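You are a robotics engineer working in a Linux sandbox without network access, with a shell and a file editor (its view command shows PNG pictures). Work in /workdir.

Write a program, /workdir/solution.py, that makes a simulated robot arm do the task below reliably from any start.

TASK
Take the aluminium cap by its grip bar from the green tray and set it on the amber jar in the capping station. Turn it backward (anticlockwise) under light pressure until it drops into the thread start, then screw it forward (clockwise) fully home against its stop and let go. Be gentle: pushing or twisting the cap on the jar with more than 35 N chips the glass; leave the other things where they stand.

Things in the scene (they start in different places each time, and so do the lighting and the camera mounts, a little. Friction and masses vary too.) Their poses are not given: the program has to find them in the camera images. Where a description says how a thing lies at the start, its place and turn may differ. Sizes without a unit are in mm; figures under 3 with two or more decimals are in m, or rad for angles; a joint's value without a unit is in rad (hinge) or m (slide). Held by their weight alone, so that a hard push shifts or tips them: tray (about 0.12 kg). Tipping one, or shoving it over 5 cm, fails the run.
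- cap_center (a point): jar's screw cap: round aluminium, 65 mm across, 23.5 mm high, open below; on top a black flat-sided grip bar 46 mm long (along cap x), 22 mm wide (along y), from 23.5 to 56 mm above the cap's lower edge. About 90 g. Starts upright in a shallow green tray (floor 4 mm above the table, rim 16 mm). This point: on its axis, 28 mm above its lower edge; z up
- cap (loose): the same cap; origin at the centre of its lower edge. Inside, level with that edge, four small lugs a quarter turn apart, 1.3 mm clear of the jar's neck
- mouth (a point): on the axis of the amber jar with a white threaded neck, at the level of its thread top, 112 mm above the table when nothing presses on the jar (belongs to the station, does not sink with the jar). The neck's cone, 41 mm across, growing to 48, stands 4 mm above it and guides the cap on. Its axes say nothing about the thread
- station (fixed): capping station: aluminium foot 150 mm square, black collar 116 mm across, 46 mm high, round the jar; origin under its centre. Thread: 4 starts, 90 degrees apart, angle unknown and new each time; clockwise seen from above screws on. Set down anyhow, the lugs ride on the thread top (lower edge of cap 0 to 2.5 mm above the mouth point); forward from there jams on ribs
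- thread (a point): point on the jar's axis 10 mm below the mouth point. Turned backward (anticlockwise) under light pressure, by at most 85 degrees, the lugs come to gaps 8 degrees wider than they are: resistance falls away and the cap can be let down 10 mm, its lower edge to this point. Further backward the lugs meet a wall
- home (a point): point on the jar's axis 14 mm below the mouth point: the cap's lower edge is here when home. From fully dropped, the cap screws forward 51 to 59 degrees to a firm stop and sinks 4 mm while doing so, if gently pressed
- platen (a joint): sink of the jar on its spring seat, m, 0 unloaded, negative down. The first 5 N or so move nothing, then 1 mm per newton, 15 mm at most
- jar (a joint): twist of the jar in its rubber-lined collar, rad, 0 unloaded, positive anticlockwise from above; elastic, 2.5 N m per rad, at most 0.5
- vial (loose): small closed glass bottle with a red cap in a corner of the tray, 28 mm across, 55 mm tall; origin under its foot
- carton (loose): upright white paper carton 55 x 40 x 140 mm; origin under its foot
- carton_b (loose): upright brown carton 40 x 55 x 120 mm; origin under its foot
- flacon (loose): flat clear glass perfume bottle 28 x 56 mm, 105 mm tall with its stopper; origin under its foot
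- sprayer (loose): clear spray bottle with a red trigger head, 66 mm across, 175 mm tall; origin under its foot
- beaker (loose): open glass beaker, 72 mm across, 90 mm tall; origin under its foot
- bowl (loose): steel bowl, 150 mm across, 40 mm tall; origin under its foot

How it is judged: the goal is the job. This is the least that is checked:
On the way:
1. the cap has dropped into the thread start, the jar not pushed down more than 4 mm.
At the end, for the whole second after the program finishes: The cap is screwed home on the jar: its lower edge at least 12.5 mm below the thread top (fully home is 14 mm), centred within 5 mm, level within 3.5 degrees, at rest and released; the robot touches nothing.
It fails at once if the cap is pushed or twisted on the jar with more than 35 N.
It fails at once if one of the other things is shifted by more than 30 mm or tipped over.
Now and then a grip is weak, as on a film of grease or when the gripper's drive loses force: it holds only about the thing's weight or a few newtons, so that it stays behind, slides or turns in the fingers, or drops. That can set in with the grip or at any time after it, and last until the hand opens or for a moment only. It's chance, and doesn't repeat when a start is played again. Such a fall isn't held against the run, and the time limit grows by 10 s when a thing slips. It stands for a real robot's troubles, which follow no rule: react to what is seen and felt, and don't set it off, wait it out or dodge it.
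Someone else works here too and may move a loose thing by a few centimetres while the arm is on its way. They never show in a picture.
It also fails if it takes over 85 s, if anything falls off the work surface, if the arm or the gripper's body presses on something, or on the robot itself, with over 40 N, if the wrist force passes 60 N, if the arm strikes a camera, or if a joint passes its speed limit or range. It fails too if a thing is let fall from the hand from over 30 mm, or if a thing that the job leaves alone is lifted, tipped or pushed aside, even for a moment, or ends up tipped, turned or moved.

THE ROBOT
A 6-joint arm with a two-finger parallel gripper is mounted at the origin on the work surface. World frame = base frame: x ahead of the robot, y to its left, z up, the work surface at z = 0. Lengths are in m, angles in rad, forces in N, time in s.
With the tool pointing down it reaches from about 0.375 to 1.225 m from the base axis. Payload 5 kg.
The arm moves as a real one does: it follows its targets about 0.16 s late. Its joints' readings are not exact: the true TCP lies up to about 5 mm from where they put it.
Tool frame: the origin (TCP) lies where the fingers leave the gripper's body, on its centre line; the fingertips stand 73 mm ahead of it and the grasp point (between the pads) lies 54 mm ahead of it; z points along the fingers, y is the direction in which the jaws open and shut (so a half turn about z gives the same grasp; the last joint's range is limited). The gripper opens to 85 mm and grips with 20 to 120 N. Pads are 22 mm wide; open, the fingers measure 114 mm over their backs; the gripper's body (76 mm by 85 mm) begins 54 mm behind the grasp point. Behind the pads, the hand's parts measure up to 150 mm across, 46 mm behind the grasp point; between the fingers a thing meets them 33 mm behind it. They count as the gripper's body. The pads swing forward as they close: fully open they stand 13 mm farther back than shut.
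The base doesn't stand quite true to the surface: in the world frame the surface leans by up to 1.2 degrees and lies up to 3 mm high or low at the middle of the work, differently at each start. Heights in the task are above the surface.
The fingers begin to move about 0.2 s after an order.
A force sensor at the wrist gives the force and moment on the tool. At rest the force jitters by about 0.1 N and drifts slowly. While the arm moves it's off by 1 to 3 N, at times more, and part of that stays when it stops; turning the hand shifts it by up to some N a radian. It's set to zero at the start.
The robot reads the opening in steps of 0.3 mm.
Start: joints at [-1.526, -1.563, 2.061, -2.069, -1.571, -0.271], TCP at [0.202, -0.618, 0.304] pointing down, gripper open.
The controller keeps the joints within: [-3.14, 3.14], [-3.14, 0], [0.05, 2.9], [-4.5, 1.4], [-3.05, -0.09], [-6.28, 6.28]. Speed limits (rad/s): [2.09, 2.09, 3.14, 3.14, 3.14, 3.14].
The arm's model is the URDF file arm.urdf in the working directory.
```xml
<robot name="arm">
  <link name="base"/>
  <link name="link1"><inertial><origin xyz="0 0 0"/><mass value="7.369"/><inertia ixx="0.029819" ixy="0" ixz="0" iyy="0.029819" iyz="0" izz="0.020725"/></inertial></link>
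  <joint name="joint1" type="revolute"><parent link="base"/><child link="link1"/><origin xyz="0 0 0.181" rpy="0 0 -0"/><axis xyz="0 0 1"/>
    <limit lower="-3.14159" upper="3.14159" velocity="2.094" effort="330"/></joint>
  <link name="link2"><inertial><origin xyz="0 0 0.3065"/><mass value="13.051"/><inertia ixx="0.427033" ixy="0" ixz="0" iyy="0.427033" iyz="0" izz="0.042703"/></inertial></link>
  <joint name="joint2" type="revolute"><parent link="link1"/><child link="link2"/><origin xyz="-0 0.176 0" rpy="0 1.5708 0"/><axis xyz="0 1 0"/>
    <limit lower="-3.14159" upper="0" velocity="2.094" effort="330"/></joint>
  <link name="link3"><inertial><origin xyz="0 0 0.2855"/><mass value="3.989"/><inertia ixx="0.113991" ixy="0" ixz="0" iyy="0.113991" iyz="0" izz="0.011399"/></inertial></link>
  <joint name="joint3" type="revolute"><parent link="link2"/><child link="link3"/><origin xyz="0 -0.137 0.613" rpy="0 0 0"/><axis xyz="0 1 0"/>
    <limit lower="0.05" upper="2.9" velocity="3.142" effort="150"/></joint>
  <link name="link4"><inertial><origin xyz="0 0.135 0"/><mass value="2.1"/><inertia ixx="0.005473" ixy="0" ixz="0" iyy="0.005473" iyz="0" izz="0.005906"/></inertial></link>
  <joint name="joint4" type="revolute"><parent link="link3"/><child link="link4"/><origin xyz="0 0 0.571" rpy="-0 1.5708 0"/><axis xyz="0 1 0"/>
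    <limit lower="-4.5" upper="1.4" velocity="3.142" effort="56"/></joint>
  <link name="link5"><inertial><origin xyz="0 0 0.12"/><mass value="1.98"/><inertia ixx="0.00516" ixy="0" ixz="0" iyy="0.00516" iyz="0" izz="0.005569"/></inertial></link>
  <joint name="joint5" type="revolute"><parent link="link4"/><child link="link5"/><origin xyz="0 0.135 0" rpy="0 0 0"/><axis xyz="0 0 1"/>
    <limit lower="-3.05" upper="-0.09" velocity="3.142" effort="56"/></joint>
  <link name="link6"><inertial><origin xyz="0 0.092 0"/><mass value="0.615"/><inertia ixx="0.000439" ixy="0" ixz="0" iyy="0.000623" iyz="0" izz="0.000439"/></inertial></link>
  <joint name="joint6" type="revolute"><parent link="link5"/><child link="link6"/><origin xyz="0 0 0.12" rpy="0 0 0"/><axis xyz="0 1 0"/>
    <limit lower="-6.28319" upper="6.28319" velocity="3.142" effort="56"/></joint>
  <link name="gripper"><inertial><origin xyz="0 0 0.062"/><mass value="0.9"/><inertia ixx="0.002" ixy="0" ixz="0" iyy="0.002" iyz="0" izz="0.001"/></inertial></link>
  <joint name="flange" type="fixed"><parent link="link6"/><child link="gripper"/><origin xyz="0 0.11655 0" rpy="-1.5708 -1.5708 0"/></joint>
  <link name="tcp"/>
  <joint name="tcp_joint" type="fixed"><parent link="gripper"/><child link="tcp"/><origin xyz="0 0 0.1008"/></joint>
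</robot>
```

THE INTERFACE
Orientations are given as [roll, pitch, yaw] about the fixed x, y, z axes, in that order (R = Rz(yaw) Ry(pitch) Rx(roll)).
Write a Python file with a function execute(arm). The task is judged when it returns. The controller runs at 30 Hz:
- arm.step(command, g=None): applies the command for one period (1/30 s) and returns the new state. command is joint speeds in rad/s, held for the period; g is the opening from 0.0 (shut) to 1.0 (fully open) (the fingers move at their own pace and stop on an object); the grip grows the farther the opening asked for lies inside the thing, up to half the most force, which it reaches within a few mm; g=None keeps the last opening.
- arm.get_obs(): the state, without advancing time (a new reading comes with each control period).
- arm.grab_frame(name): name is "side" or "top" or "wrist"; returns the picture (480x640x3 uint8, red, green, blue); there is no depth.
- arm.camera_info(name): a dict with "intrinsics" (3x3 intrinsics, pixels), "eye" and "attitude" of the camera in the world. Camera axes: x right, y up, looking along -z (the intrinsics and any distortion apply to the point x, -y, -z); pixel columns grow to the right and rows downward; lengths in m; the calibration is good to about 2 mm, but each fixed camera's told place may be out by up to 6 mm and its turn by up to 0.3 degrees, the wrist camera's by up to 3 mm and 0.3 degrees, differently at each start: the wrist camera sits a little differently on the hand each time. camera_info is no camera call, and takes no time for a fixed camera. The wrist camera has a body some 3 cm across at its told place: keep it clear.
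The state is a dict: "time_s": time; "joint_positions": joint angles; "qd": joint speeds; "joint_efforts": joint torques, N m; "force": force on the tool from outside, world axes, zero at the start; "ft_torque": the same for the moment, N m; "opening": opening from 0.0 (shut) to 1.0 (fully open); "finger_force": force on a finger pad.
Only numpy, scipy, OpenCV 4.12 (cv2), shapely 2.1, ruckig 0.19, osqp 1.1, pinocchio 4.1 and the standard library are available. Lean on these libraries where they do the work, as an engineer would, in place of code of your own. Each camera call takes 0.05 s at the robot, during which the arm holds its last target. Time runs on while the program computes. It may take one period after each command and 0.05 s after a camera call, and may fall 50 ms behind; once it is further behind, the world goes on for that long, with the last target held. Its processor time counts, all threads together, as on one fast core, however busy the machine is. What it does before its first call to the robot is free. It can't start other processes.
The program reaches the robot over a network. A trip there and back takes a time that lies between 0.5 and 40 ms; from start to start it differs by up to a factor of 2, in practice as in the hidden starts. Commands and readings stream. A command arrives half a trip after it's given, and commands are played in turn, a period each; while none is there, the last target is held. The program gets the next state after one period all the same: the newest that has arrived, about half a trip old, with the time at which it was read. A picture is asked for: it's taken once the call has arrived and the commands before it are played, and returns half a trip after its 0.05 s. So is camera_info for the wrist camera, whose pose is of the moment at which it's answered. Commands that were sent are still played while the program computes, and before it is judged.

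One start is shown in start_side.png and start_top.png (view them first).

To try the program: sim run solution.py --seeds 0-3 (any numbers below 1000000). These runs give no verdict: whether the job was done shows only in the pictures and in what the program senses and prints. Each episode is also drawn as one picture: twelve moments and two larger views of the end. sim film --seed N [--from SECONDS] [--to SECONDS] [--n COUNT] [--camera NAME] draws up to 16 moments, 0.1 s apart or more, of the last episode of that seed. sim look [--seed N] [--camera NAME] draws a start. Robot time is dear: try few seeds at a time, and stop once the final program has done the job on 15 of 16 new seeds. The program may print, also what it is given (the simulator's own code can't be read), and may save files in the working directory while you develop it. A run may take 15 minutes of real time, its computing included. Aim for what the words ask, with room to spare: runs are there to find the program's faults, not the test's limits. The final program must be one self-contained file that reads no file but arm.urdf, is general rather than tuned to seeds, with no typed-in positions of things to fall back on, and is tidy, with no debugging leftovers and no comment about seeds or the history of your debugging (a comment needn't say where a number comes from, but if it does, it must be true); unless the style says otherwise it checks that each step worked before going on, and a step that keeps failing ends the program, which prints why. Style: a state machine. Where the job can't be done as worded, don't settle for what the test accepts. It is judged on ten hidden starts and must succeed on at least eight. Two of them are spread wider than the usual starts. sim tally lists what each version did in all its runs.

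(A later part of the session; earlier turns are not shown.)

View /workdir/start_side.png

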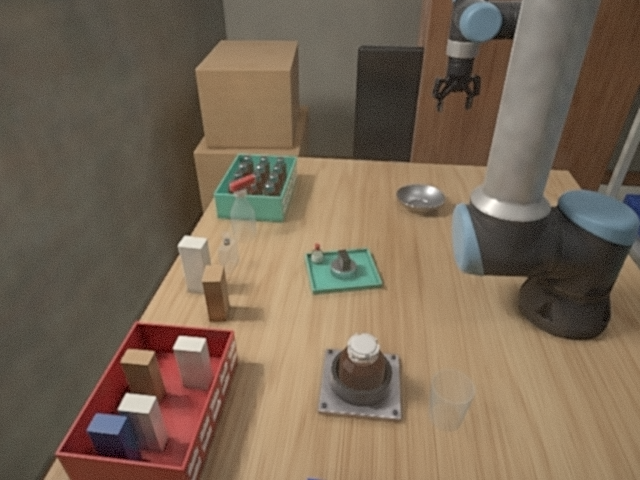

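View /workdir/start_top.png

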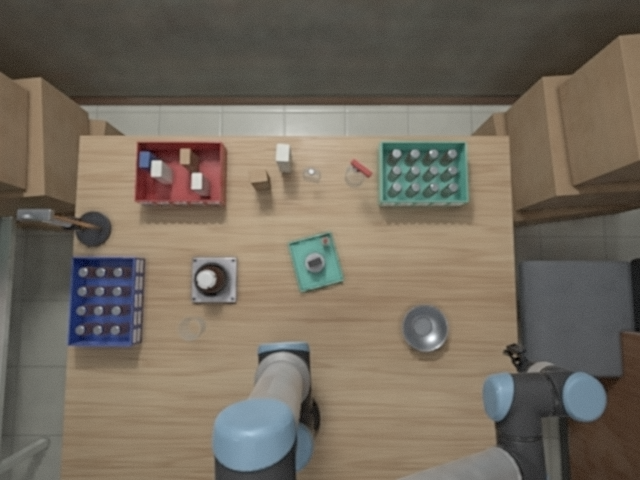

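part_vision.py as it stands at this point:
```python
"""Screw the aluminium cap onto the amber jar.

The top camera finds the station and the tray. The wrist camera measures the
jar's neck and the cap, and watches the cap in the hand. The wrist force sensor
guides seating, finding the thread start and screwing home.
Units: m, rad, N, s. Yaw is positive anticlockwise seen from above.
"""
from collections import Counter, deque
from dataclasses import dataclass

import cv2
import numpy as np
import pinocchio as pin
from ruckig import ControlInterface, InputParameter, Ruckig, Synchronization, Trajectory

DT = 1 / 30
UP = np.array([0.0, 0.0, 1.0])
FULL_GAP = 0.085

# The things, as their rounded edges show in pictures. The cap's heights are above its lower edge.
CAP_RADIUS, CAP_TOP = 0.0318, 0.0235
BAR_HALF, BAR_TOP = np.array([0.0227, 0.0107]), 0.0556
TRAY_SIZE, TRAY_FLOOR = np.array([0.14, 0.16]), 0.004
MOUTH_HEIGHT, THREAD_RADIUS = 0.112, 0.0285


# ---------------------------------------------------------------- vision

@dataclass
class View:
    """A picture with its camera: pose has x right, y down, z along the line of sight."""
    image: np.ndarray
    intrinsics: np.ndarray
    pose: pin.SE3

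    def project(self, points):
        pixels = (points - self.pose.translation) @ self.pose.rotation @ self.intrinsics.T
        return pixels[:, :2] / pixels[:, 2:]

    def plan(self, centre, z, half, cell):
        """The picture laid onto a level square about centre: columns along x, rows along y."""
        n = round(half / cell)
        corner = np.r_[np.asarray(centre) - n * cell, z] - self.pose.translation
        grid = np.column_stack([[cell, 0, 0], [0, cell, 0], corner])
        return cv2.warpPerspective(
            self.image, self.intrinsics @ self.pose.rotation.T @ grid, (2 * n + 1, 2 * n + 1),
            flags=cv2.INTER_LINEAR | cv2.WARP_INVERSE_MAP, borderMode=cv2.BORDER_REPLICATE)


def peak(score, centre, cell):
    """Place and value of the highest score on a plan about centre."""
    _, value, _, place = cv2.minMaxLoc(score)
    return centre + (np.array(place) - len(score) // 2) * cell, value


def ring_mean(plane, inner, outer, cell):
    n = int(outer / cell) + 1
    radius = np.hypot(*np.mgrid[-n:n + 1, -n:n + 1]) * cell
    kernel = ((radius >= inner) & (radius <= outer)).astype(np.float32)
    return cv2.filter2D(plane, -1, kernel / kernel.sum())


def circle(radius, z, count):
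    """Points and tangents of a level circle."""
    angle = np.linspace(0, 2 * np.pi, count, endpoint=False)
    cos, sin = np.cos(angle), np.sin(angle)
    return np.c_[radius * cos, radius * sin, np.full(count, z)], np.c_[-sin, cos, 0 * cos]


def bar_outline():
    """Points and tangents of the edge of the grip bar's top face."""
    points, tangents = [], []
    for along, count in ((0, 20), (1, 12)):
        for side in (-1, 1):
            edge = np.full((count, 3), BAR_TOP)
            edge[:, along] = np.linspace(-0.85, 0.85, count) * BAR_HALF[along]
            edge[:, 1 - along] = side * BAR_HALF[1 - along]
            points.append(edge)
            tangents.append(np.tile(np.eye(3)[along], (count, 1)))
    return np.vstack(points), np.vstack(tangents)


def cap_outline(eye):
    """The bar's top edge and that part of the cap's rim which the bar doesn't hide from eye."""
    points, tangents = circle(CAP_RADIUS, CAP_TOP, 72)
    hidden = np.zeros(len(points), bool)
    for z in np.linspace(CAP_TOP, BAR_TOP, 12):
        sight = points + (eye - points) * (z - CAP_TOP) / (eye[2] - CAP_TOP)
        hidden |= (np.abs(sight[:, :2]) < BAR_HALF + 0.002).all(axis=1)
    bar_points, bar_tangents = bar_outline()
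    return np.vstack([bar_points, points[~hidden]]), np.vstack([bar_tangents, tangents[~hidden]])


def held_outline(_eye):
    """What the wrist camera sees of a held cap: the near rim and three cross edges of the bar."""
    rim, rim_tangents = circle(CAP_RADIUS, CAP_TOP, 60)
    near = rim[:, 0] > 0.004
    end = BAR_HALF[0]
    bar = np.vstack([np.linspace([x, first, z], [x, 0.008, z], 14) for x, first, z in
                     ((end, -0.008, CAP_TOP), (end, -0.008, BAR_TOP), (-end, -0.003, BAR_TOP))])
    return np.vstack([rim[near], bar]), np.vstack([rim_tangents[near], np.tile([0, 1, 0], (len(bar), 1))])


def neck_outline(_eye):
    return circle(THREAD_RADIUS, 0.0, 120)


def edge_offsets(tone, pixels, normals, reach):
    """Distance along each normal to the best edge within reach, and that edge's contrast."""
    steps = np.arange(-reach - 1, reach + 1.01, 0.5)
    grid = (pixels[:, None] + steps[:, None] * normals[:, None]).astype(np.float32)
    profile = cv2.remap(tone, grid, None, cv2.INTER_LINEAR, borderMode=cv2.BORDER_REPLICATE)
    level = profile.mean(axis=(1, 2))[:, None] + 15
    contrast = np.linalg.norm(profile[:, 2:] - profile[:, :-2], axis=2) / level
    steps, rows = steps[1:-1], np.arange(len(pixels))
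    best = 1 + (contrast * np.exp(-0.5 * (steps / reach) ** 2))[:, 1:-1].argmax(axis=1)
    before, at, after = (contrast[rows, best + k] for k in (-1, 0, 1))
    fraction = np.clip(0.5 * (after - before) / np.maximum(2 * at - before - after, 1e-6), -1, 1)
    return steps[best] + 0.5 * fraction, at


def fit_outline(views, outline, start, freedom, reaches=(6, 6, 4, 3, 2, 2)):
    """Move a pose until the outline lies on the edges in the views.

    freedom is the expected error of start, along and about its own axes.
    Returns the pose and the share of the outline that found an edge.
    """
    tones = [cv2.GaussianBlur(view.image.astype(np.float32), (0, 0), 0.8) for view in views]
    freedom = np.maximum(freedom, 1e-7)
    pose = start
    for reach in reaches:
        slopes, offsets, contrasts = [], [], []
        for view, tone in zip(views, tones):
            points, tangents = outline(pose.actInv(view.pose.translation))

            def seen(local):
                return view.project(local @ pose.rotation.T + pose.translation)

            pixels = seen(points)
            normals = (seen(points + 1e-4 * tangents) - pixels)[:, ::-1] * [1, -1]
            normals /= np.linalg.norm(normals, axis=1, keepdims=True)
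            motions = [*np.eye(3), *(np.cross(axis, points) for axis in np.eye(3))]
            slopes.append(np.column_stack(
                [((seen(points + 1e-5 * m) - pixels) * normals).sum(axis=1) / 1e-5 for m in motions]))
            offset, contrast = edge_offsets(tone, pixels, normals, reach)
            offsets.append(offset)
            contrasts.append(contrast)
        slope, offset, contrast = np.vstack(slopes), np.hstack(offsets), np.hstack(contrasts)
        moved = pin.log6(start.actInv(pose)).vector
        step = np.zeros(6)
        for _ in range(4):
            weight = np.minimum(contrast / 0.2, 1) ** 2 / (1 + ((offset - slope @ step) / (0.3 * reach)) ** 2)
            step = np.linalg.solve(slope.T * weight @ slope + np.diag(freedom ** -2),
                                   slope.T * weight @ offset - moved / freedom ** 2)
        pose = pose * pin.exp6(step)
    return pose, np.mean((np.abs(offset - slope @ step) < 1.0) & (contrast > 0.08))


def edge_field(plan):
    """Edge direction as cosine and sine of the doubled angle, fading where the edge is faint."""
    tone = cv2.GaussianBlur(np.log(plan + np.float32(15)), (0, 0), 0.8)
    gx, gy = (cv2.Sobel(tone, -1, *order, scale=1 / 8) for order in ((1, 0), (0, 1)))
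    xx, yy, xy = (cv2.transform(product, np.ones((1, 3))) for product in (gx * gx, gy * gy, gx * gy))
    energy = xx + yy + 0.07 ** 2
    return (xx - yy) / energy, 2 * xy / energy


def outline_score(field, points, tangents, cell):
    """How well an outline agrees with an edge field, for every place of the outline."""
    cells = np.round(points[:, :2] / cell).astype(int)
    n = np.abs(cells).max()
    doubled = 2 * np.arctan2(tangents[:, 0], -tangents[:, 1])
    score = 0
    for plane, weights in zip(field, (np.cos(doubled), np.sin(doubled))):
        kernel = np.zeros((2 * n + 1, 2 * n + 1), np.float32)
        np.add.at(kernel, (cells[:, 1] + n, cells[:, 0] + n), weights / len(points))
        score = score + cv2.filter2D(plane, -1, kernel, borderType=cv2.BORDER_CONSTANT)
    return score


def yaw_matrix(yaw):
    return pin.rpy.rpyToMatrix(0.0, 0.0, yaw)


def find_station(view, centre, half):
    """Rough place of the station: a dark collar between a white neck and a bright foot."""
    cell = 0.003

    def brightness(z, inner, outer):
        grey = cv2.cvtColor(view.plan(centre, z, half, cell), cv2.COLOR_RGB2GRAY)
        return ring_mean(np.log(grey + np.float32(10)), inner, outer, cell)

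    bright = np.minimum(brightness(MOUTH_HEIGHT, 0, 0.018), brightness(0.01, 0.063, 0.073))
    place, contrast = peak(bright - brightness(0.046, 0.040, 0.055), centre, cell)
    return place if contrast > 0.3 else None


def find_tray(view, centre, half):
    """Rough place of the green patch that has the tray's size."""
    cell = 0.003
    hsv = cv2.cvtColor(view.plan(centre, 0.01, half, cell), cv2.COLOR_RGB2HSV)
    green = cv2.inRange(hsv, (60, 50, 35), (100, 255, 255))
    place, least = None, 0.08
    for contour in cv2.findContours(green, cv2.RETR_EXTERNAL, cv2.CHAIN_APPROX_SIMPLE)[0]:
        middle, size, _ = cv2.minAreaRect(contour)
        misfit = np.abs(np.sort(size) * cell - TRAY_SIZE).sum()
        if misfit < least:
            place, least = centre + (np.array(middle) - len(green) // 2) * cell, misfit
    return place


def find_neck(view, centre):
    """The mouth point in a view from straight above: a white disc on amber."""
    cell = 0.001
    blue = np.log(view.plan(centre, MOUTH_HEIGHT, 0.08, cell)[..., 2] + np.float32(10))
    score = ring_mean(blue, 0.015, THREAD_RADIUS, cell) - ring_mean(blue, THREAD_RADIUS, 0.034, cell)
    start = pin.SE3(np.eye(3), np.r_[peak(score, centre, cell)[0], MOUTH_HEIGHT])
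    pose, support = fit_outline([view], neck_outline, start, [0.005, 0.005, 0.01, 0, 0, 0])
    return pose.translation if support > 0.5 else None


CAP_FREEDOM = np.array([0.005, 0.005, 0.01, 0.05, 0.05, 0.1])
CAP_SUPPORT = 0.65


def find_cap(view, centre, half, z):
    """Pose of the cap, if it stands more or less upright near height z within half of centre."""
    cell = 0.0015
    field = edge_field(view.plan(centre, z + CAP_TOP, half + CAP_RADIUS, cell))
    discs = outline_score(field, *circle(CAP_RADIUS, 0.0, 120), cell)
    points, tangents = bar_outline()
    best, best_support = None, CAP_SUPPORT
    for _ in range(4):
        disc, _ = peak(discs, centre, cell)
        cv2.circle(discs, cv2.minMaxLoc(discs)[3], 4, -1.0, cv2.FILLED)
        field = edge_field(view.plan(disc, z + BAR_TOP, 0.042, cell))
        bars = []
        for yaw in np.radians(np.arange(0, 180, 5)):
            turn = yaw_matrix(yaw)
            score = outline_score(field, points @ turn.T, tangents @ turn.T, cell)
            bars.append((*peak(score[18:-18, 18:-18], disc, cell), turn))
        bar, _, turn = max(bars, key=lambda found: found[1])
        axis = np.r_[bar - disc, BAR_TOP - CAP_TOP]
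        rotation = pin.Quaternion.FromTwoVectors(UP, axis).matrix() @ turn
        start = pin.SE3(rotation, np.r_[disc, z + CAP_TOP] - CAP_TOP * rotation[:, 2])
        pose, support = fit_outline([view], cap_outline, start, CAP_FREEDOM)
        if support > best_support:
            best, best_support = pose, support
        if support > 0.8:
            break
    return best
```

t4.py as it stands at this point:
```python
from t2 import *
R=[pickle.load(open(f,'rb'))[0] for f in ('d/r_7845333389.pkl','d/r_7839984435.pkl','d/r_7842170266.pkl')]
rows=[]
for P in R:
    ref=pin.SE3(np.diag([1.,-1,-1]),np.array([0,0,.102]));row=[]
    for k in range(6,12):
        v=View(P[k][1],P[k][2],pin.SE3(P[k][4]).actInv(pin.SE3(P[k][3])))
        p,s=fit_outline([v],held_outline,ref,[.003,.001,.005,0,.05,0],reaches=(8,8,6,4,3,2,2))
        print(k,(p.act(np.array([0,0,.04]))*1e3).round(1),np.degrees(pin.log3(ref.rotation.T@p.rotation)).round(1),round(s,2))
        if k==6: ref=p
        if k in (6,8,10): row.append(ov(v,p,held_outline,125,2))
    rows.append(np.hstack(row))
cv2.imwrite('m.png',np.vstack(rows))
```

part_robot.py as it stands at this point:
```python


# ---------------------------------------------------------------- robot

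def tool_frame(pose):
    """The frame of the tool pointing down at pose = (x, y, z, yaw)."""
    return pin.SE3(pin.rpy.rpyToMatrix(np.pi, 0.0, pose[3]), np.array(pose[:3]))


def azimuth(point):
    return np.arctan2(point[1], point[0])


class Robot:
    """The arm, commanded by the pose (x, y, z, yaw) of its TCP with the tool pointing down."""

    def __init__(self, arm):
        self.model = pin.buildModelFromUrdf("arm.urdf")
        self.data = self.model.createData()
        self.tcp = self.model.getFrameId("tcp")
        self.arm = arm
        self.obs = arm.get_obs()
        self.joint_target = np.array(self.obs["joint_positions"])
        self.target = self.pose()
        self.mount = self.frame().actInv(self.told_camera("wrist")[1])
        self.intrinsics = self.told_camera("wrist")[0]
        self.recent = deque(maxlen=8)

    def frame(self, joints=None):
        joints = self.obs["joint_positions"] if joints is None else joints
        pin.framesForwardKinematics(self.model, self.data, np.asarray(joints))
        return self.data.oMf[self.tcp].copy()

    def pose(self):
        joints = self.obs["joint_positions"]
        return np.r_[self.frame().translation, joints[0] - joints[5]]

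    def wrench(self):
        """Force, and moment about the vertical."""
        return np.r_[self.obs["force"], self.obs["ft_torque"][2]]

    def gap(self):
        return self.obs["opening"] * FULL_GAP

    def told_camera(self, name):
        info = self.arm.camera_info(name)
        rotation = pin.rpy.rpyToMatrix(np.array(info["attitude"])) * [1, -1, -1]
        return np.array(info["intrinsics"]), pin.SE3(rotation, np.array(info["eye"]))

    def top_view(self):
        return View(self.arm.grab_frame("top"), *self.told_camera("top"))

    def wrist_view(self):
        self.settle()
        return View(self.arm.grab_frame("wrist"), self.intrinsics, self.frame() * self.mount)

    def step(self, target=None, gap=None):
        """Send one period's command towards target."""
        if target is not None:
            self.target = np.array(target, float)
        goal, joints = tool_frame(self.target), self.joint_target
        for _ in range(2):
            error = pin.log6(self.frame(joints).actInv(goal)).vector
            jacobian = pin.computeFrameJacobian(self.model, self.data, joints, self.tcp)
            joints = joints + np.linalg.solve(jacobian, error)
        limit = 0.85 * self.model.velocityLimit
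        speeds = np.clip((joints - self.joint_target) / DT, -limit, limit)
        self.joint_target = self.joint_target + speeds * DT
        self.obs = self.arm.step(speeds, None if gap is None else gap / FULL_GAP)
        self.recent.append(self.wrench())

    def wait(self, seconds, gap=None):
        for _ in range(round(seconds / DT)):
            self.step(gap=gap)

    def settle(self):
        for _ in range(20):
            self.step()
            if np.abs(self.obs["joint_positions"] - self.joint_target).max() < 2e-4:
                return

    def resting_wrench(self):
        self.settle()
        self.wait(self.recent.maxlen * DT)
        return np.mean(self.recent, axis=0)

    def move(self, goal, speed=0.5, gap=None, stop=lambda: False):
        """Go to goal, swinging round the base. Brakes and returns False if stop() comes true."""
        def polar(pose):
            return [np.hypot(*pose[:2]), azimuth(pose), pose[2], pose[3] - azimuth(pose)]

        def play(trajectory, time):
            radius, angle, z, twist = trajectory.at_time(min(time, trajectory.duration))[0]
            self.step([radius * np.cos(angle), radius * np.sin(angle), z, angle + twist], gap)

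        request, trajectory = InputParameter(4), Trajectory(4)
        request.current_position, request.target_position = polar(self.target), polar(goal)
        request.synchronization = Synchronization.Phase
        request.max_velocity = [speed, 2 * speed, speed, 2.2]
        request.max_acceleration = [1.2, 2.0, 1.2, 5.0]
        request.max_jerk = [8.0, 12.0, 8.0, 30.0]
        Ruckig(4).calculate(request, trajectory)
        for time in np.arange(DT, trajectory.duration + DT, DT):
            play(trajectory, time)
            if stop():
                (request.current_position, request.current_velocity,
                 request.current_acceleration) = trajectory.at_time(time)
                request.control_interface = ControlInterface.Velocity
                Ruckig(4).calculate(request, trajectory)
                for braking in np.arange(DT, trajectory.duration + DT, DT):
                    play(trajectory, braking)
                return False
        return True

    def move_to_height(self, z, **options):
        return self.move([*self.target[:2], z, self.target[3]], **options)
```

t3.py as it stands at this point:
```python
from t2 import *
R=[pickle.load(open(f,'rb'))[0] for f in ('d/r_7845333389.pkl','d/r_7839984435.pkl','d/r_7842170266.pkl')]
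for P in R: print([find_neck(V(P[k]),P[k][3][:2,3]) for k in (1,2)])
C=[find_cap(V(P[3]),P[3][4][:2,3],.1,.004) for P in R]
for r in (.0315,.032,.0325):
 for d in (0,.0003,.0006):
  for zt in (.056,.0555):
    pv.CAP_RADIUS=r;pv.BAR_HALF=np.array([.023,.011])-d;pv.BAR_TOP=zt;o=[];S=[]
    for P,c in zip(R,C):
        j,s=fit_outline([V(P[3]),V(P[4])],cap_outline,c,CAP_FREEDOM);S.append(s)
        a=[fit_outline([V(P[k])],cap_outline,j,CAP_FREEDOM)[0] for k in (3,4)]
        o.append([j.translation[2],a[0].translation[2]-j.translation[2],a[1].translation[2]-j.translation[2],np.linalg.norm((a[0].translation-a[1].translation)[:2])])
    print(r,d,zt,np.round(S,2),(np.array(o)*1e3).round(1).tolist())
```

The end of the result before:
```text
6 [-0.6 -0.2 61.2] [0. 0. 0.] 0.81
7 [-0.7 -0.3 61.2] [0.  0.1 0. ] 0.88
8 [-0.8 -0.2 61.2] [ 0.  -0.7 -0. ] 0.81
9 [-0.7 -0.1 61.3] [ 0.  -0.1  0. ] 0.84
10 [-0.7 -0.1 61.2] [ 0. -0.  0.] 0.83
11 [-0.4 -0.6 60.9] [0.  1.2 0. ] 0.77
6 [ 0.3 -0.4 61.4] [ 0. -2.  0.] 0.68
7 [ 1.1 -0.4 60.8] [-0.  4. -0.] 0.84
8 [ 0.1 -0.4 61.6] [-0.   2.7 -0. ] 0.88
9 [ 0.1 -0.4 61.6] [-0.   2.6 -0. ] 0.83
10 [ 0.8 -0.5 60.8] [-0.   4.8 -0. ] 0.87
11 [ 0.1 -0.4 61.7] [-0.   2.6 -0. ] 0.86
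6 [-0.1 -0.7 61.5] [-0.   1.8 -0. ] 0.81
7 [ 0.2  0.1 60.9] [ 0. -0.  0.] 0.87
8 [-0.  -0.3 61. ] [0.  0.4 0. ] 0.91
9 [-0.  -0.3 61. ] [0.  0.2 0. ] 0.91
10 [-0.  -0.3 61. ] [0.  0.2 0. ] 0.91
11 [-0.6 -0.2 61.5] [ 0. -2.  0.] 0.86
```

```bash
cd /workdir; python - <<'E'
s=open('part_vision.py').read()
a=s.index('def held_outline');b=s.index('def neck_outline')
s=s[:a]+'''def held_outline(_eye):
    """What the wrist camera sees of a held cap: the near rim, the bar's near foot and far top edge."""
    rim, rim_tangents = circle(CAP_RADIUS, CAP_TOP, 48)
    near = rim[:, 0] > 0.004
    end = BAR_HALF[0]
    bar = np.vstack([np.linspace([end, -0.008, CAP_TOP], [end, 0.008, CAP_TOP], 20),
                     np.linspace([-end, -0.003, BAR_TOP], [-end, 0.008, BAR_TOP], 20)])
    return np.vstack([rim[near], bar]), np.vstack([rim_tangents[near], np.tile([0, 1, 0], (len(bar), 1))])


'''+s[b:]
open('part_vision.py','w').write(s)
E
sed -i 's/\[.003,.001,.005,0,.05,0\]/[.003,0,.005,0,0,0]/' t4.py; python t4.py
```

```text
6 [-0.7 -0.  61.3] [-0. -0. -0.] 0.81
7 [-0.7 -0.  61.2] [-0. -0.  0.] 0.84
8 [-0.7 -0.  61.3] [-0. -0.  0.] 0.79
9 [-0.7 -0.  61.3] [-0. -0.  0.] 0.83
10 [-0.8 -0.  61.3] [-0. -0.  0.] 0.83
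11 [-0.7 -0.  61.1] [-0. -0.  0.] 0.83
6 [ 0.2 -0.  61.7] [-0. -0. -0.] 0.75
7 [ 0.3 -0.  61.6] [-0. -0. -0.] 0.75
8 [ 0.1 -0.  61.6] [-0. -0. -0.] 0.89
9 [ 0.1 -0.  61.6] [-0. -0. -0.] 0.87
10 [ 0.3 -0.  61.1] [-0. -0. -0.] 0.89
11 [ 0.1 -0.  61.5] [-0. -0. -0.] 0.87
6 [-0.5 -0.  61.8] [-0. -0. -0.] 0.78
7 [-0.3 -0.  61.4] [ 0. -0.  0.] 0.87
8 [-0.5 -0.  61.5] [-0. -0.  0.] 0.83
9 [-0.5 -0.  61.5] [-0. -0.  0.] 0.86
10 [-0.5 -0.  61.5] [-0. -0.  0.] 0.84
11 [-0.7 -0.  61.7] [-0. -0.  0.] 0.86
```

```bash
cd /workdir; python - <<'E'
s=open('part_vision.py').read()
a=s.index('def find_station');b=s.index('def find_neck')
s=s[:a]+'''def likely_places(view, scorer):
    """Up to three places within reach, best first, where scorer's contrast stands out.

    scorer gets a function that lays the picture onto a given height, and the cell size.
    """
    centre, half, cell = np.array([0.6, 0.0]), 0.6, 0.004
    score = scorer(lambda z: view.plan(centre, z, half, cell), cell)
    places = []
    for place, contrast in peaks(score, centre, cell, 6, spacing=0.12):
        if contrast > 0.25 and REACH[0] < np.linalg.norm(place) < REACH[1]:
            places.append(place)
    return places[:3]


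def station_score(plan, cell):
    """A dark collar between a white neck and a bright foot."""
    def brightness(z, inner, outer):
        grey = cv2.cvtColor(plan(z), cv2.COLOR_RGB2GRAY)
        return ring_mean(np.log(grey + np.float32(10)), inner, outer, cell)

    bright = np.minimum(brightness(MOUTH_HEIGHT, 0, 0.018), brightness(0.01, 0.063, 0.073))
    return bright - brightness(0.046, 0.040, 0.055)


def tray_score(plan, cell):
    """A green patch of the tray's size with no green around it."""
    hsv = cv2.cvtColor(plan(TRAY_FLOOR), cv2.COLOR_RGB2HSV)
    green = cv2.inRange(hsv, (60, 50, 35), (100, 255, 255)) / np.float32(255)
    return ring_mean(green, 0, 0.08, cell) - ring_mean(green, 0.10, 0.13, cell)


'''+s[b:]
s=s.replace('''def ring_mean''','''def peaks(score, centre, cell, count, spacing):
    """The count highest peaks that lie at least spacing apart."""
    score = score.copy()
    for _ in range(count):
        yield peak(score, centre, cell)
        cv2.circle(score, cv2.minMaxLoc(score)[3], round(spacing / cell), -1.0, cv2.FILLED)


def ring_mean''')
s=s.replace('''    for _ in range(4):
        disc, _ = peak(discs, centre, cell)
        cv2.circle(discs, cv2.minMaxLoc(discs)[3], 4, -1.0, cv2.FILLED)
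''','''    for disc, _ in peaks(discs, centre, cell, 4, spacing=0.006):
''')
s=s.replace('''CAP_FREEDOM = np.array([0.005, 0.005, 0.01, 0.05, 0.05, 0.1])
CAP_SUPPORT = 0.65


''','').replace("None, CAP_SUPPORT","None, 0.6").replace("start, CAP_FREEDOM)","start, [0.005, 0.005, 0.01, 0.05, 0.05, 0.1])").replace("support > 0.8:","support > 0.75:")
s=s.replace("TRAY_SIZE, TRAY_FLOOR = np.array([0.14, 0.16]), 0.004","CAP_WEIGHT, BAR_WIDTH = 0.9, 0.022\nTRAY_FLOOR = 0.004")
s=s.replace("FULL_GAP = 0.085\n","""
# The robot.
REACH = (0.34, 1.0)
FULL_GAP, FINGERTIP = 0.085, 0.073
""")
s=s.replace("""0.112, 0.0285
""","""0.112, 0.0285
THREAD_LEAD = 0.004 / np.radians(55)

# The hand's way of working.
TRAVEL_Z = 0.27                          # TCP height at which the fingertips clear everything
GRIP_DEPTH = FINGERTIP + CAP_TOP + 0.0055  # from the TCP to the lower edge of the held cap
HOVER = FINGERTIP + BAR_TOP + 0.018      # the same for a close look, fingertips above the bar
CARRY_CLEARANCE = 0.035                  # of the carried cap above the mouth
LOOK_GAP, ENTRY_GAP = 0.05, 0.037        # between the pads
TOUCH_FORCE, PRESS_FORCE, BUMP_FORCE = 3.0, 6.0, 8.0
WALL_TORQUE, STOP_TORQUE = 0.15, 0.28
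TURN_RATE, CREEP_RATE = 0.4, 0.2
DROPPED_DEPTH, HOME_DEPTH = 0.007, 0.0125  # of the cap's lower edge below the mouth
SLIP_LIMIT = 0.0013
TRIES = 4
""")
s+='''

def find_held_cap(view, expected):
    """Centre of the held cap's lower edge, with view, expected and the result in the tool frame."""
    best, best_support = None, 0.55
    for slide in (0.0, -0.005, 0.005, 0.01, 0.015):
        start = pin.SE3(np.diag([1.0, -1.0, -1.0]), expected + slide * UP)
        pose, support = fit_outline([view], held_outline, start, [0.003, 0, 0.005, 0, 0, 0])
        if support > best_support:
            best, best_support = pose.translation, support
        if support > 0.72:
            break
    return best
'''
open('part_vision.py','w').write(s)
E
cat > part_job.py <<'E'


# ---------------------------------------------------------------- the job

class Job:
    """The state machine. Each state is a method that returns the next state, or None at the end."""

    def __init__(self, robot):
        self.robot = robot
        self.stations = []        # places where the station may be
        self.places = []          # places where the cap may be
        self.mouth = None
        self.cap = None           # the cap's pose as last seen standing
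        self.rest = None          # hand pose of the first grip: a clear spot to put the cap back
        self.held = None          # where the cap's lower edge lay in the hand when gripped
        self.holding = False
        self.stop_felt = False
        self.zero = None          # unloaded wrench, and the yaw at which it was read
        self.fixed_bias = None    # the part of the sideways force bias that doesn't turn with the hand
        self.axis_shift = np.zeros(2)  # felt correction of the jar's axis
        self.setbacks = Counter()
        self.failure = None

    def run(self):
        self.state = self.survey
        while self.state is not None and (self.failure is None or self.holding):
            self.state = self.state()
        print(f"Gave up: {self.failure}" if self.failure else "The cap is screwed home.")

    def retry(self, reason, state):
        """Note a setback. After too many in one state the job ends, once the cap is put down."""
        name = self.state.__name__
        print(f"{self.robot.obs['time_s']:.1f} s, {name}: {reason}")
        self.setbacks[name] += 1
        if self.setbacks[name] >= TRIES:
            self.failure = f"{name} failed {TRIES} times: {reason}"
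        return state

    # -- states: finding things

    def survey(self):
        view = self.robot.top_view()
        self.stations = likely_places(view, station_score)
        self.places = likely_places(view, tray_score)
        if not self.stations or not self.places:
            return self.retry("the top camera doesn't show both station and tray", self.survey)
        return self.measure_jar

    def measure_jar(self):
        """Look straight down on the neck at two opposite yaws.

        The wrist camera's mounting error moves the two results in opposite
        directions: their mean is the mouth and their difference gives the error.
        """
        robot, place = self.robot, self.stations[0]
        sightings, forces = [], []
        for yaw in azimuth(place) + np.array([-0.5, 0.5]) * np.pi:
            camera = tool_frame([0, 0, 0, yaw]).act(robot.mount.translation)
            self.travel(place - camera[:2], yaw)
            neck = find_neck(robot.wrist_view(), place)
            if neck is None:
                self.stations.append(self.stations.pop(0))
                return self.retry("no jar neck in view", self.measure_jar)
            sightings.append(neck)
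            forces.append(robot.wrench()[:2])
            place = neck[:2]
        error = (sightings[0] - sightings[1]) / 2
        if np.linalg.norm(error) > 0.008:
            return self.retry("the two views of the neck disagree", self.measure_jar)
        robot.mount.translation += robot.frame().rotation.T @ (error * [1, 1, 0])
        self.mouth, self.fixed_bias = np.mean(sightings, axis=0), np.mean(forces, axis=0)
        self.axis_shift = np.zeros(2)
        return self.locate_cap

    def locate_cap(self):
        """Look for the cap from travel height over the likeliest place."""
        place = self.places[0]
        twist = np.clip(self.twist(), 0.5 * np.pi, 1.5 * np.pi)
        self.travel(place, azimuth(place) + twist)
        self.cap = self.look_for_cap(place, 0.14)
        if self.cap is None:
            self.places.append(self.places.pop(0))
            return self.retry("no upright cap in view", self.locate_cap)
        if not REACH[0] < np.linalg.norm(self.cap.translation[:2]) < REACH[1]:
            return self.retry("the cap is out of reach", self.locate_cap)
        return self.approach

    def approach(self):
        goal = self.grip_pose()
        if not self.lined_up(goal, 0.012, 0.3):
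            self.travel(goal[:2], goal[3])
        self.robot.move(goal + [0, 0, HOVER - GRIP_DEPTH, 0], speed=0.3)
        return self.inspect

    def inspect(self):
        """Look at the cap from close by: it may be home, ready to grip, or no longer there."""
        here = self.robot.target[:2]
        self.cap = self.look_for_cap(here, 0.04)
        if self.cap is None:
            return self.search_again("the cap isn't under the hand")
        if self.stop_felt:
            self.stop_felt = False
            depth = self.mouth[2] - self.cap.translation[2]
            if self.on_jar() and not self.leaning() and depth > HOME_DEPTH - 0.0005:
                return self.retreat
            return self.retry("the cap doesn't look home", self.approach)
        if not self.lined_up(self.grip_pose(), 0.005, 0.15):
            return self.retry("the cap has moved", self.approach)
        return self.grip

    # -- states: handling the cap

    def grip(self):
        robot, goal = self.robot, self.grip_pose()
        if self.rest is None:
            self.rest = goal
        robot.move([*goal[:2], robot.target[2], goal[3]], gap=ENTRY_GAP)
        if not robot.move(goal, speed=0.06, stop=self.bump_guard()):
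            return self.retry("the fingers bumped into something", self.release)
        self.tare()
        self.zero[0][2] -= CAP_WEIGHT
        robot.wait(0.7, gap=0.0)
        self.holding = True
        if not self.firm():
            return self.retry("no firm grip on the bar", self.release)
        if self.leaning():
            return self.retry("the cap leans", self.put_back)
        expected = GRIP_DEPTH * UP
        self.held = find_held_cap(robot.hand_view(), expected)
        if self.held is None or np.linalg.norm(self.held - expected) > 0.0035:
            return self.retry("the cap sits badly in the hand", self.release)
        return self.seat if self.on_jar() else self.lift

    def lift(self):
        """Lift a little and see that the cap comes along."""
        robot = self.robot
        robot.move_to_height(robot.target[2] + 0.015, speed=0.08)
        if self.slipped() or not self.firm():
            self.set_down(robot.target[2] - 0.015)
            return self.retry("the cap slips in the fingers", self.release)
        return self.carry

    def carry(self):
        """Bring the cap to just above the neck's cone."""
        robot = self.robot
        yaw = azimuth(self.mouth) + min(self.twist(), np.pi)
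        if not self.travel(self.mouth[:2], yaw, self.carry_height(), speed=0.35, stop=self.empty):
            return self.search_again("the cap fell")
        slip = self.slip()
        if self.empty():
            return self.search_again("the cap fell")
        if slip is None or abs(slip[0]) > 0.002:
            return self.retry("the cap has turned in the fingers", self.put_back)
        robot.move_to_height(self.mouth[2] + self.held[2] + slip[2] + 0.009, speed=0.08,
                             stop=self.bump_guard())
        self.tare()
        return self.seat

    def put_back(self):
        """Stand the cap where it was first picked up, to grip it afresh."""
        if not self.travel(self.rest[:2], self.rest[3], self.carry_height(), speed=0.35, stop=self.empty):
            return self.search_again("the cap fell")
        self.robot.move_to_height(self.rest[2] + 0.03, speed=0.25)
        self.set_down(self.rest[2] + 0.001)
        return self.release

    def release(self):
        """Open and rise clear of the bar."""
        robot = self.robot
        robot.wait(0.5, gap=ENTRY_GAP)
        self.holding = False
        robot.move_to_height(robot.target[2] + HOVER - GRIP_DEPTH, speed=0.15)
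        robot.wait(0.3, gap=LOOK_GAP)
        return self.inspect

    def retreat(self):
        self.robot.move_to_height(TRAVEL_Z + 0.03)
        self.robot.settle()
        return None

    # -- states: on the jar

    def seat(self):
        """Lower the cap until it presses lightly on the jar."""
        for _ in range(round(6 / DT)):
            if self.empty():
                return self.retry("the cap left the fingers", self.release)
            if self.press()[2] > PRESS_FORCE - 1.5 or self.depth() > 0.022:
                break
        self.dwell(0.3)
        if self.slipped() or not self.firm():
            return self.retry("the cap slips in the fingers", self.release)
        if not -0.0045 < self.depth() < 0.02:
            self.mouth_missed = True
            return self.retry("the cap didn't go onto the neck", self.put_back)
        return self.screw if self.depth() > DROPPED_DEPTH else self.turn_back

    def turn_back(self):
        """Turn anticlockwise while the lugs ride on something; whenever they don't, sink instead."""
        robot = self.robot
        last_yaw, rate = robot.target[3] + np.radians(105), 0.0
        for _ in range(round(12 / DT)):
            *_, force, torque = self.press(rate)
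            dropped = self.depth() > DROPPED_DEPTH
            if not self.firm() or robot.target[3] > last_yaw or (dropped and force > PRESS_FORCE - 1.5):
                break
            if torque < -WALL_TORQUE:
                rate = -CREEP_RATE / 2
            else:
                rate = TURN_RATE if force > TOUCH_FORCE and not dropped else 0.0
        self.dwell(0.3)
        if self.slipped() or not self.firm():
            return self.retry("the cap slips in the fingers", self.unwind)
        if self.depth() < DROPPED_DEPTH:
            return self.retry("the cap didn't drop into the thread start", self.unwind)
        return self.screw

    def screw(self):
        """Turn clockwise, following the thread down, until the torque rises at the stop."""
        robot = self.robot
        first_yaw, first_depth = robot.target[3], self.depth()
        turned = torque = 0.0
        while torque < STOP_TORQUE:
            if not self.firm():
                return self.retry("the grip gives way", self.unwind)
            if turned > np.radians(90):
                return self.retry("no stop felt", self.unwind)
            rate = TURN_RATE if turned < np.radians(50) and torque < WALL_TORQUE else CREEP_RATE
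            torque = self.press(-rate)[3]
            turned = first_yaw - robot.target[3]
        self.dwell(0.3)
        full_travel = turned > np.radians(48) and self.depth() - first_depth > 0.0025
        if not full_travel and self.depth() < HOME_DEPTH:
            return self.retry("the cap jams short of home", self.unwind)
        self.stop_felt = True
        return self.unwind

    def unwind(self):
        """Let the jar's elastic twist go, so that nothing springs back when the hand opens."""
        for _ in range(round(2.5 / DT)):
            torque = self.load()[3]
            if abs(torque) < 0.1 or not self.firm():
                break
            self.press(np.sign(torque) * CREEP_RATE)
        return self.release

    # -- where things are

    def look_for_cap(self, place, half):
        """The cap on the jar, or else at table level, within half of place."""
        view, cap = self.robot.wrist_view(), None
        if np.linalg.norm(place - self.mouth[:2]) < half:
            cap = find_cap(view, self.mouth[:2], 0.015, self.mouth[2] - DROPPED_DEPTH)
        if cap is None:
            cap = find_cap(view, place, half, self.mouth[2] - MOUTH_HEIGHT + TRAY_FLOOR)
        return cap

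    def search_again(self, reason):
        self.holding = self.stop_felt = False
        here = self.robot.pose()[:2]
        self.places = [here, self.mouth[:2], here if self.rest is None else self.rest[:2]]
        return self.retry(reason, self.locate_cap)

    def on_jar(self):
        return np.linalg.norm(self.cap.translation - self.mouth) < 0.025

    def leaning(self):
        return self.cap.rotation[2, 2] < np.cos(np.radians(6))

    def twist(self):
        """The hand's yaw from the outward direction; it sets the last joint's angle."""
        return self.robot.target[3] - azimuth(self.robot.target)

    def grip_pose(self):
        """Hand pose for gripping the bar.

        On the table the camera is kept on the base's side, away from the tall things;
        on the jar the last joint is left room to turn both ways.
        """
        bar = self.cap.act((CAP_TOP + BAR_TOP) / 2 * UP)
        low, high = (-3.0, 3.7) if self.on_jar() else (1.4, 4.9)
        twists = azimuth(self.cap.rotation[:, 0]) - azimuth(bar) + np.pi * np.arange(-3, 4)
        twist = min(twists[(twists > low) & (twists < high)], key=lambda t: abs(t - self.twist()))
        lean = np.linalg.norm(self.cap.rotation[:2, 2]) * BAR_HALF[0] if self.leaning() else 0.0
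        z = bar[2] - (CAP_TOP + BAR_TOP) / 2 + GRIP_DEPTH + lean
        return np.r_[bar[:2], z, azimuth(bar) + twist]

    def lined_up(self, pose, distance, angle):
        offset = pose - self.robot.target
        return np.linalg.norm(offset[:2]) < distance and abs(offset[3]) < angle

    def carry_height(self):
        return self.mouth[2] + GRIP_DEPTH + CARRY_CLEARANCE

    def depth(self):
        """How far the held cap's lower edge is below the mouth."""
        return self.mouth[2] - (self.robot.pose()[2] - self.held[2])

    # -- how the cap is held

    def empty(self):
        return self.robot.gap() < BAR_WIDTH / 2

    def firm(self):
        return abs(self.robot.gap() - BAR_WIDTH) < 0.003 and self.robot.obs["finger_force"] > 15

    def slip(self):
        """How far the cap has moved in the hand since it was gripped; None if it can't be made out."""
        now = find_held_cap(self.robot.hand_view(), self.held)
        return None if now is None else now - self.held

    def slipped(self):
        slip = self.slip()
        return slip is None or np.linalg.norm(slip) > SLIP_LIMIT

    # -- moves

    def travel(self, place, yaw, z=TRAVEL_Z, **options):
        """Rise to z, then go across to place. Returns False if stopped on the way."""
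        robot = self.robot
        options["gap"] = None if self.holding else LOOK_GAP
        risen = robot.target[2] > z - 0.002 or robot.move_to_height(z, **options)
        return risen and robot.move([*place, z, yaw], **options)

    def bump_guard(self):
        free = self.robot.wrench()[:3]
        return lambda: np.linalg.norm(self.robot.wrench()[:3] - free) > BUMP_FORCE

    def set_down(self, z):
        """Lower the held cap slowly to hand height z, or until it lands."""
        robot = self.robot
        robot.settle()
        if not robot.move_to_height(z, speed=0.015, stop=self.bump_guard()):
            robot.step([*robot.target[:2], robot.pose()[2], robot.target[3]])

    def tare(self):
        self.zero = self.robot.resting_wrench(), self.robot.pose()[3]

    def load(self):
        """Force and twisting moment on the hand since the tare."""
        unloaded, yaw = self.zero
        turn = yaw_matrix(self.robot.pose()[3] - yaw)[:2, :2]
        sideways = self.fixed_bias + turn @ (unloaded[:2] - self.fixed_bias)
        return self.robot.wrench() - np.r_[sideways, unloaded[2:]]

    def press(self, rate=0.0):
        """One period of pressing lightly on the jar, yielding sideways, while turning at rate."""
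        robot, load = self.robot, self.load()
        target = robot.target.copy()
        side = np.linalg.norm(load[:2])
        if side > 2.5:
            self.axis_shift += load[:2] / side * min(0.0005 * (side - 2.5), 0.003) * DT
        target[:2] += np.clip(self.mouth[:2] + self.axis_shift - target[:2], -0.003 * DT, 0.003 * DT)
        height = robot.pose()[2] + 0.0005 * (load[2] - PRESS_FORCE)
        target[2] += np.clip(height - target[2], -0.008 * DT, 0.02 * DT)
        target[3] += rate * DT
        robot.step(target)
        return self.load()

    def dwell(self, seconds):
        for _ in range(round(seconds / DT)):
            self.press()


def execute(arm):
    cv2.setNumThreads(1)
    Job(Robot(arm)).run()
E
python - <<'E'
s=open('part_robot.py').read()
s=s.replace('''    def step(self''','''    def hand_view(self):
        """The wrist camera's view in the tool frame."""
        return View(self.wrist_view().image, self.intrinsics, self.mount)

    def step(self''')
s=s.replace('''        self.mount = self.frame().actInv(self.told_camera("wrist")[1])
        self.intrinsics = self.told_camera("wrist")[0]
''','''        self.intrinsics, camera = self.told_camera("wrist")
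        self.mount = self.frame().actInv(camera)
''')
s=s.replace('''        for _ in range(20):
            self.step()
            if np.abs(self.obs["joint_positions"] - self.joint_target).max() < 2e-4:
                return
''','''        """Wait until the arm has caught up with its target, or stands still against a load."""
        for _ in range(20):
            before = self.obs["joint_positions"]
            self.step()
            now = self.obs["joint_positions"]
            if np.abs(now - self.joint_target).max() < 1e-3 and np.abs(now - before).max() < 1e-4:
                return
''')
open('part_robot.py','w').write(s)
s=open('part_job.py').read()
s=s.replace('''            self.mouth_missed = True
''','''            self.mouth_in_doubt = True
''').replace('''        self.stop_felt = False
        self.zero''','''        self.stop_felt = False
        self.mouth_in_doubt = False
        self.zero''').replace("        return self.inspect\n\n    def retreat","        return self.measure_jar if self.mouth_in_doubt else self.inspect\n\n    def retreat").replace("        self.axis_shift = np.zeros(2)\n        return","        self.axis_shift, self.mouth_in_doubt = np.zeros(2), False\n        return")
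open('part_job.py','w').write(s)
s=open('part_vision.py').read().replace("THREAD_LEAD = 0.004 / np.radians(55)\n","");open('part_vision.py','w').write(s)
E
cat >> part_dbg.py <<'E'
def _trace(name):
    f=getattr(Job,name)
    def g(s):
        n=len(_LOG);_SUP.clear();t=s.robot.obs['time_s'];y=s.robot.target[3];r=f(s);L=np.array(_LOG[n:] or _LOG[-1:] or [np.zeros(17)]);x=''
        if name in('seat','turn_back','screw','unwind'):
            x='depth %.1f turn %.0f Fz %.1f..%.1f Tz %.2f..%.2f shift %s load %s'%(s.depth()*1e3,np.degrees(s.robot.target[3]-y),L[:,11].min()-s.zero[0][2],L[:,11].max()-s.zero[0][2],L[:,14].min()-s.zero[0][3],L[:,14].max()-s.zero[0][3],(s.axis_shift*1e3).round(1),s.load().round(1))
        if name in('locate_cap','inspect') and s.cap is not None: x='%s %s'%(((s.cap.translation-(s.mouth if s.on_jar() else 0))*1e3).round(1),np.degrees(pin.rpy.matrixToRpy(s.cap.rotation)).round(1))
        if name=='measure_jar': x=(s.mouth,s.robot.mount.translation)
        if name=='survey': x=(s.stations,s.places)
        if name not in('approach','retreat','release'): print(' %.1f %s'%(t,name),x,*_SUP)
        return r
    g.__name__=name;setattr(Job,name,g)
for _n in 'survey measure_jar locate_cap approach inspect grip lift carry put_back release retreat seat turn_back screw unwind'.split(): _trace(_n)
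_SUP=[];_fo=fit_outline
def fit_outline(*a,**k):
    r=_fo(*a,**k);_SUP.append('s%.2f'%r[1]+('(%.1f,%.1f)'%tuple(r[0].translation[::2]*1e3) if a[1] is held_outline else ''));return r
E
cat > mk.sh <<'E'
cat part_vision.py part_robot.py part_job.py > solution.py; cat solution.py part_dbg.py > dbg.py
E
sh mk.sh
cat > t5.py <<'E'
import pickle,glob
from solution import *
np.set_printoptions(precision=3,suppress=True)
P=pickle.load(open('d/r_7845333389.pkl','rb'))[0]
for f in ['start_top.png']+[f'pics/look_{i}.png' for i in range(1,9)]:
    v=View(cv2.imread(f)[...,::-1].copy(),P[0][2],pin.SE3(P[0][3]));c=np.array([.6,0])
    for sc in (station_score,tray_score):
        print([(p.round(2).tolist(),round(s,2)) for p,s in peaks(sc(lambda z:v.plan(c,z,.6,.004),.004),c,.004,3,.12)])
E
python t5.py; sim run dbg.py --seeds 1-3
```

```text
[([0.46, 0.26], 0.79), ([0.92, 0.42], 0.35), ([0.0, -0.03], 0.33)]
[([0.51, -0.08], 0.76), ([0.78, -0.38], 0.45), ([0.77, -0.6], 0.37)]
[([0.52, -0.22], 0.95), ([0.76, 0.52], 0.32), ([0.29, 0.55], 0.27)]
[([0.62, 0.14], 0.76), ([0.85, -0.36], 0.37), ([0.85, -0.5], 0.29)]
[([0.46, 0.18], 0.97), ([0.79, 0.53], 0.5), ([0.0, 0.0], 0.33)]
[([0.65, -0.04], 0.78), ([0.85, -0.36], 0.34), ([0.75, -0.5], 0.25)]
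[([0.5, -0.15], 1.0), ([0.81, 0.5], 0.43), ([0.52, 0.58], 0.42)]
[([0.45, 0.17], 0.76), ([0.78, -0.4], 0.39), ([0.77, -0.6], 0.27)]
[([0.56, 0.12], 0.85), ([0.78, 0.5], 0.29), ([0.3, 0.6], 0.24)]
[([0.56, -0.1], 0.77), ([0.84, -0.38], 0.41), ([0.82, -0.6], 0.31)]
[([0.45, -0.1], 1.03), ([0.78, 0.54], 0.45), ([0.0, -0.02], 0.31)]
[([0.56, 0.31], 0.75), ([0.86, -0.36], 0.4), ([0.86, -0.5], 0.28)]
[([0.47, 0.1], 0.63), ([0.78, 0.53], 0.25), ([0.77, 0.41], 0.24)]
[([0.64, -0.06], 0.71), ([0.84, -0.37], 0.39), ([0.83, -0.57], 0.29)]
[([0.48, -0.22], 1.01), ([0.88, 0.32], 0.32), ([0.5, 0.59], 0.26)]
[([0.59, 0.09], 0.76), ([0.76, -0.4], 0.46), ([0.75, -0.6], 0.29)]
[([0.6, 0.17], 0.9), ([0.79, 0.32], 0.29), ([0.32, 0.58], 0.28)]
[([0.57, -0.14], 0.77), ([0.84, -0.37], 0.45), ([0.84, -0.5], 0.3)]
seed 1: ran (32.17 s)
  peaks (forces smoothed over 0.04 s; joint_speed as a share of its limit): {'wrist_N': 5.65, 'joint_speed': 0.7}
  printed:
     0.0 survey ([array([ 0.52 , -0.216]), array([0.76 , 0.524]), array([0.288, 0.548])], [array([0.616, 0.144]), array([ 0.852, -0.36 ]), array([ 0.848, -0.5  ])])
     0.0 measure_jar (array([ 0.5261, -0.2252,  0.1114]), array([ 0.0771,  0.023 , -0.0697])) s0.80 s0.78
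     4.9 locate_cap [609.4 135.2   2.4] [  0.6  -0.2 163.5] s0.98
     8.8 inspect [608.9 135.8   2.9] [  0.3  -0.5 163.5] s0.94
     9.2 grip  s0.81(-0.1,102.3)
     11.7 lift  s0.83(-0.1,102.3)
     12.5 carry  s0.87(-0.1,102.2)
     16.5 seat depth -2.8 turn 0 Fz -0.5..5.7 Tz -0.02..0.01 shift [0. 0.] load [-0.8  0.5  5.6 -0. ] s0.89(-0.2,102.3)
     17.8 turn_back depth 9.5 turn 73 Fz -0.2..6.3 Tz -0.12..0.01 shift [0. 0.] load [ 0.4  2.7  5.9 -0.1] s0.81(-0.1,102.2)
     23.2 screw depth 14.0 turn -70 Fz 1.4..6.3 Tz -0.13..0.37 shift [0.  0.1] load [-0.2 -1.4  5.1  0.4]
     27.4 unwind depth 13.7 turn 9 Fz 4.3..5.9 Tz 0.10..0.37 shift [0.  0.1] load [ 0.3 -0.6  4.7  0.1]
     29.6 inspect [  0.4  -0.1 -12.8] [  0.7   0.6 141.2] s0.85
    The cap is screwed home.
    d/r_8308310638.pkl
seed 2: ran (31.62 s)
  peaks (forces smoothed over 0.04 s; joint_speed as a share of its limit): {'wrist_N': 5.77, 'joint_speed': 0.7}
  printed:
     0.0 survey ([array([0.456, 0.168]), array([0.78, 0.52]), array([ 0.676, -0.096])], [array([ 0.66 , -0.056]), array([ 0.868, -0.372]), array([ 0.78, -0.6 ])])
     0.0 measure_jar (array([0.4514, 0.1611, 0.1125]), array([ 0.0781,  0.0197, -0.0697])) s0.78 s0.81
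     5.6 locate_cap [645.7 -62.6   3.9] [-0.1 -0.7 38.6] s0.94
     9.5 inspect [645.5 -62.4   3.6] [ 0.2 -1.7 38.7] s0.84
     9.9 grip  s0.76(-1.0,103.3)
     12.5 lift  s0.75(-1.0,103.3)
     13.3 carry  s0.71(-0.8,102.9) s0.46(1.5,96.8) s0.71(-0.8,102.9) s0.27(2.5,103.0) s0.14(2.4,113.3)
     17.1 seat depth 0.6 turn 0 Fz -0.5..6.6 Tz -0.01..0.01 shift [0. 0.] load [-1.1  0.5  6.   0. ] s0.73(-0.8,102.9)
     18.7 turn_back depth 10.6 turn 57 Fz -0.3..6.2 Tz -0.06..0.01 shift [0. 0.] load [-1.3 -0.4  5.7 -0. ] s0.73(-1.0,103.2)
     23.0 screw depth 15.2 turn -66 Fz 0.7..6.6 Tz -0.01..0.36 shift [-0.1 -0. ] load [-3.  -0.4  5.8  0.4]
     26.9 unwind depth 15.3 turn 9 Fz 5.1..5.9 Tz 0.08..0.37 shift [-0.2 -0. ] load [-2.  -0.2  5.8  0.1]
     29.1 inspect [  0.2  -0.6 -13. ] [ 0.1 -1.2 20.8] s0.81
    The cap is screwed home.
    d/r_8302951107.pkl
seed 3: ran (35.91 s)
  peaks (forces smoothed over 0.04 s; joint_speed as a share of its limit): {'wrist_N': 12.07, 'joint_speed': 0.7}
  printed:
     0.0 survey ([array([ 0.484, -0.144]), array([0.772, 0.52 ]), array([0.468, 0.584])], [array([0.42, 0.18]), array([ 0.78 , -0.384]), array([ 0.78, -0.6 ])])
     0.0 measure_jar (array([ 0.4837, -0.1432,  0.107 ]), array([ 0.0758,  0.0207, -0.0697])) s0.78 s0.78
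     5.0 locate_cap [404.4 174.6  -0.5] [-1.2  0.4 95.6] s0.95
     9.7 inspect [404.  175.6   0.2] [-1.7 -0.9 95.7] s0.86
     10.1 grip  s0.79(-0.8,103.1)
     12.7 lift  s0.78(-1.0,103.5)
     13.6 carry  s0.70(-0.8,102.9) s0.43(1.6,95.9) s0.65(1.7,100.0) s0.35(2.9,105.8) s0.25(-1.6,118.9)
     17.6 seat depth -0.6 turn 0 Fz -0.3..6.0 Tz -0.01..0.02 shift [0. 0.] load [-0.5  0.4  5.6  0. ] s0.70(-0.9,102.9) s0.43(1.5,96.2) s0.68(1.9,99.7) s0.29(0.9,111.5) s0.30(0.7,112.3)
    22.2 s, turn_back: the cap slips in the fingers
     19.2 turn_back depth 9.7 turn 28 Fz -0.4..6.4 Tz -0.06..0.02 shift [-0.  0.] load [-1.6  2.   5.9 -0. ] s0.76(0.3,101.6)
     22.2 unwind depth 9.7 turn 0 Fz 5.9..5.9 Tz -0.01..-0.01 shift [-0.  0.] load [-1.6  2.   5.9 -0. ]
     23.7 inspect [-0.3 -0.4 -8.1] [-0.9 -1.7 10.7] s0.76
     23.8 grip  s0.78(-0.1,102.5)
     26.5 seat depth 8.9 turn 0 Fz 3.7..5.8 Tz -0.01..0.02 shift [-0.  0.] load [-3.1 -0.   5.6  0. ] s0.73(0.2,102.2)
     27.2 screw depth 12.8 turn -67 Fz 1.7..6.7 Tz 0.01..0.36 shift [-0.6  0.4] load [-0.9  3.3  5.6  0.4]
     31.2 unwind depth 13.0 turn 8 Fz 4.9..6.0 Tz 0.10..0.35 shift [-0.7  0.5] load [-0.8  2.   5.6  0.1]
     33.4 inspect [  0.2   0.2 -12.3] [ -0.9   1.5 133.1] s0.85
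    The cap is screwed home.
    d/r_8313285309.pkl
seed 1 drawn, picture: /workdir/pics/film_10_1.png
seed 2 drawn, picture: /workdir/pics/film_10_2.png
seed 3 drawn, picture: /workdir/pics/film_10_3.png
3 run
```

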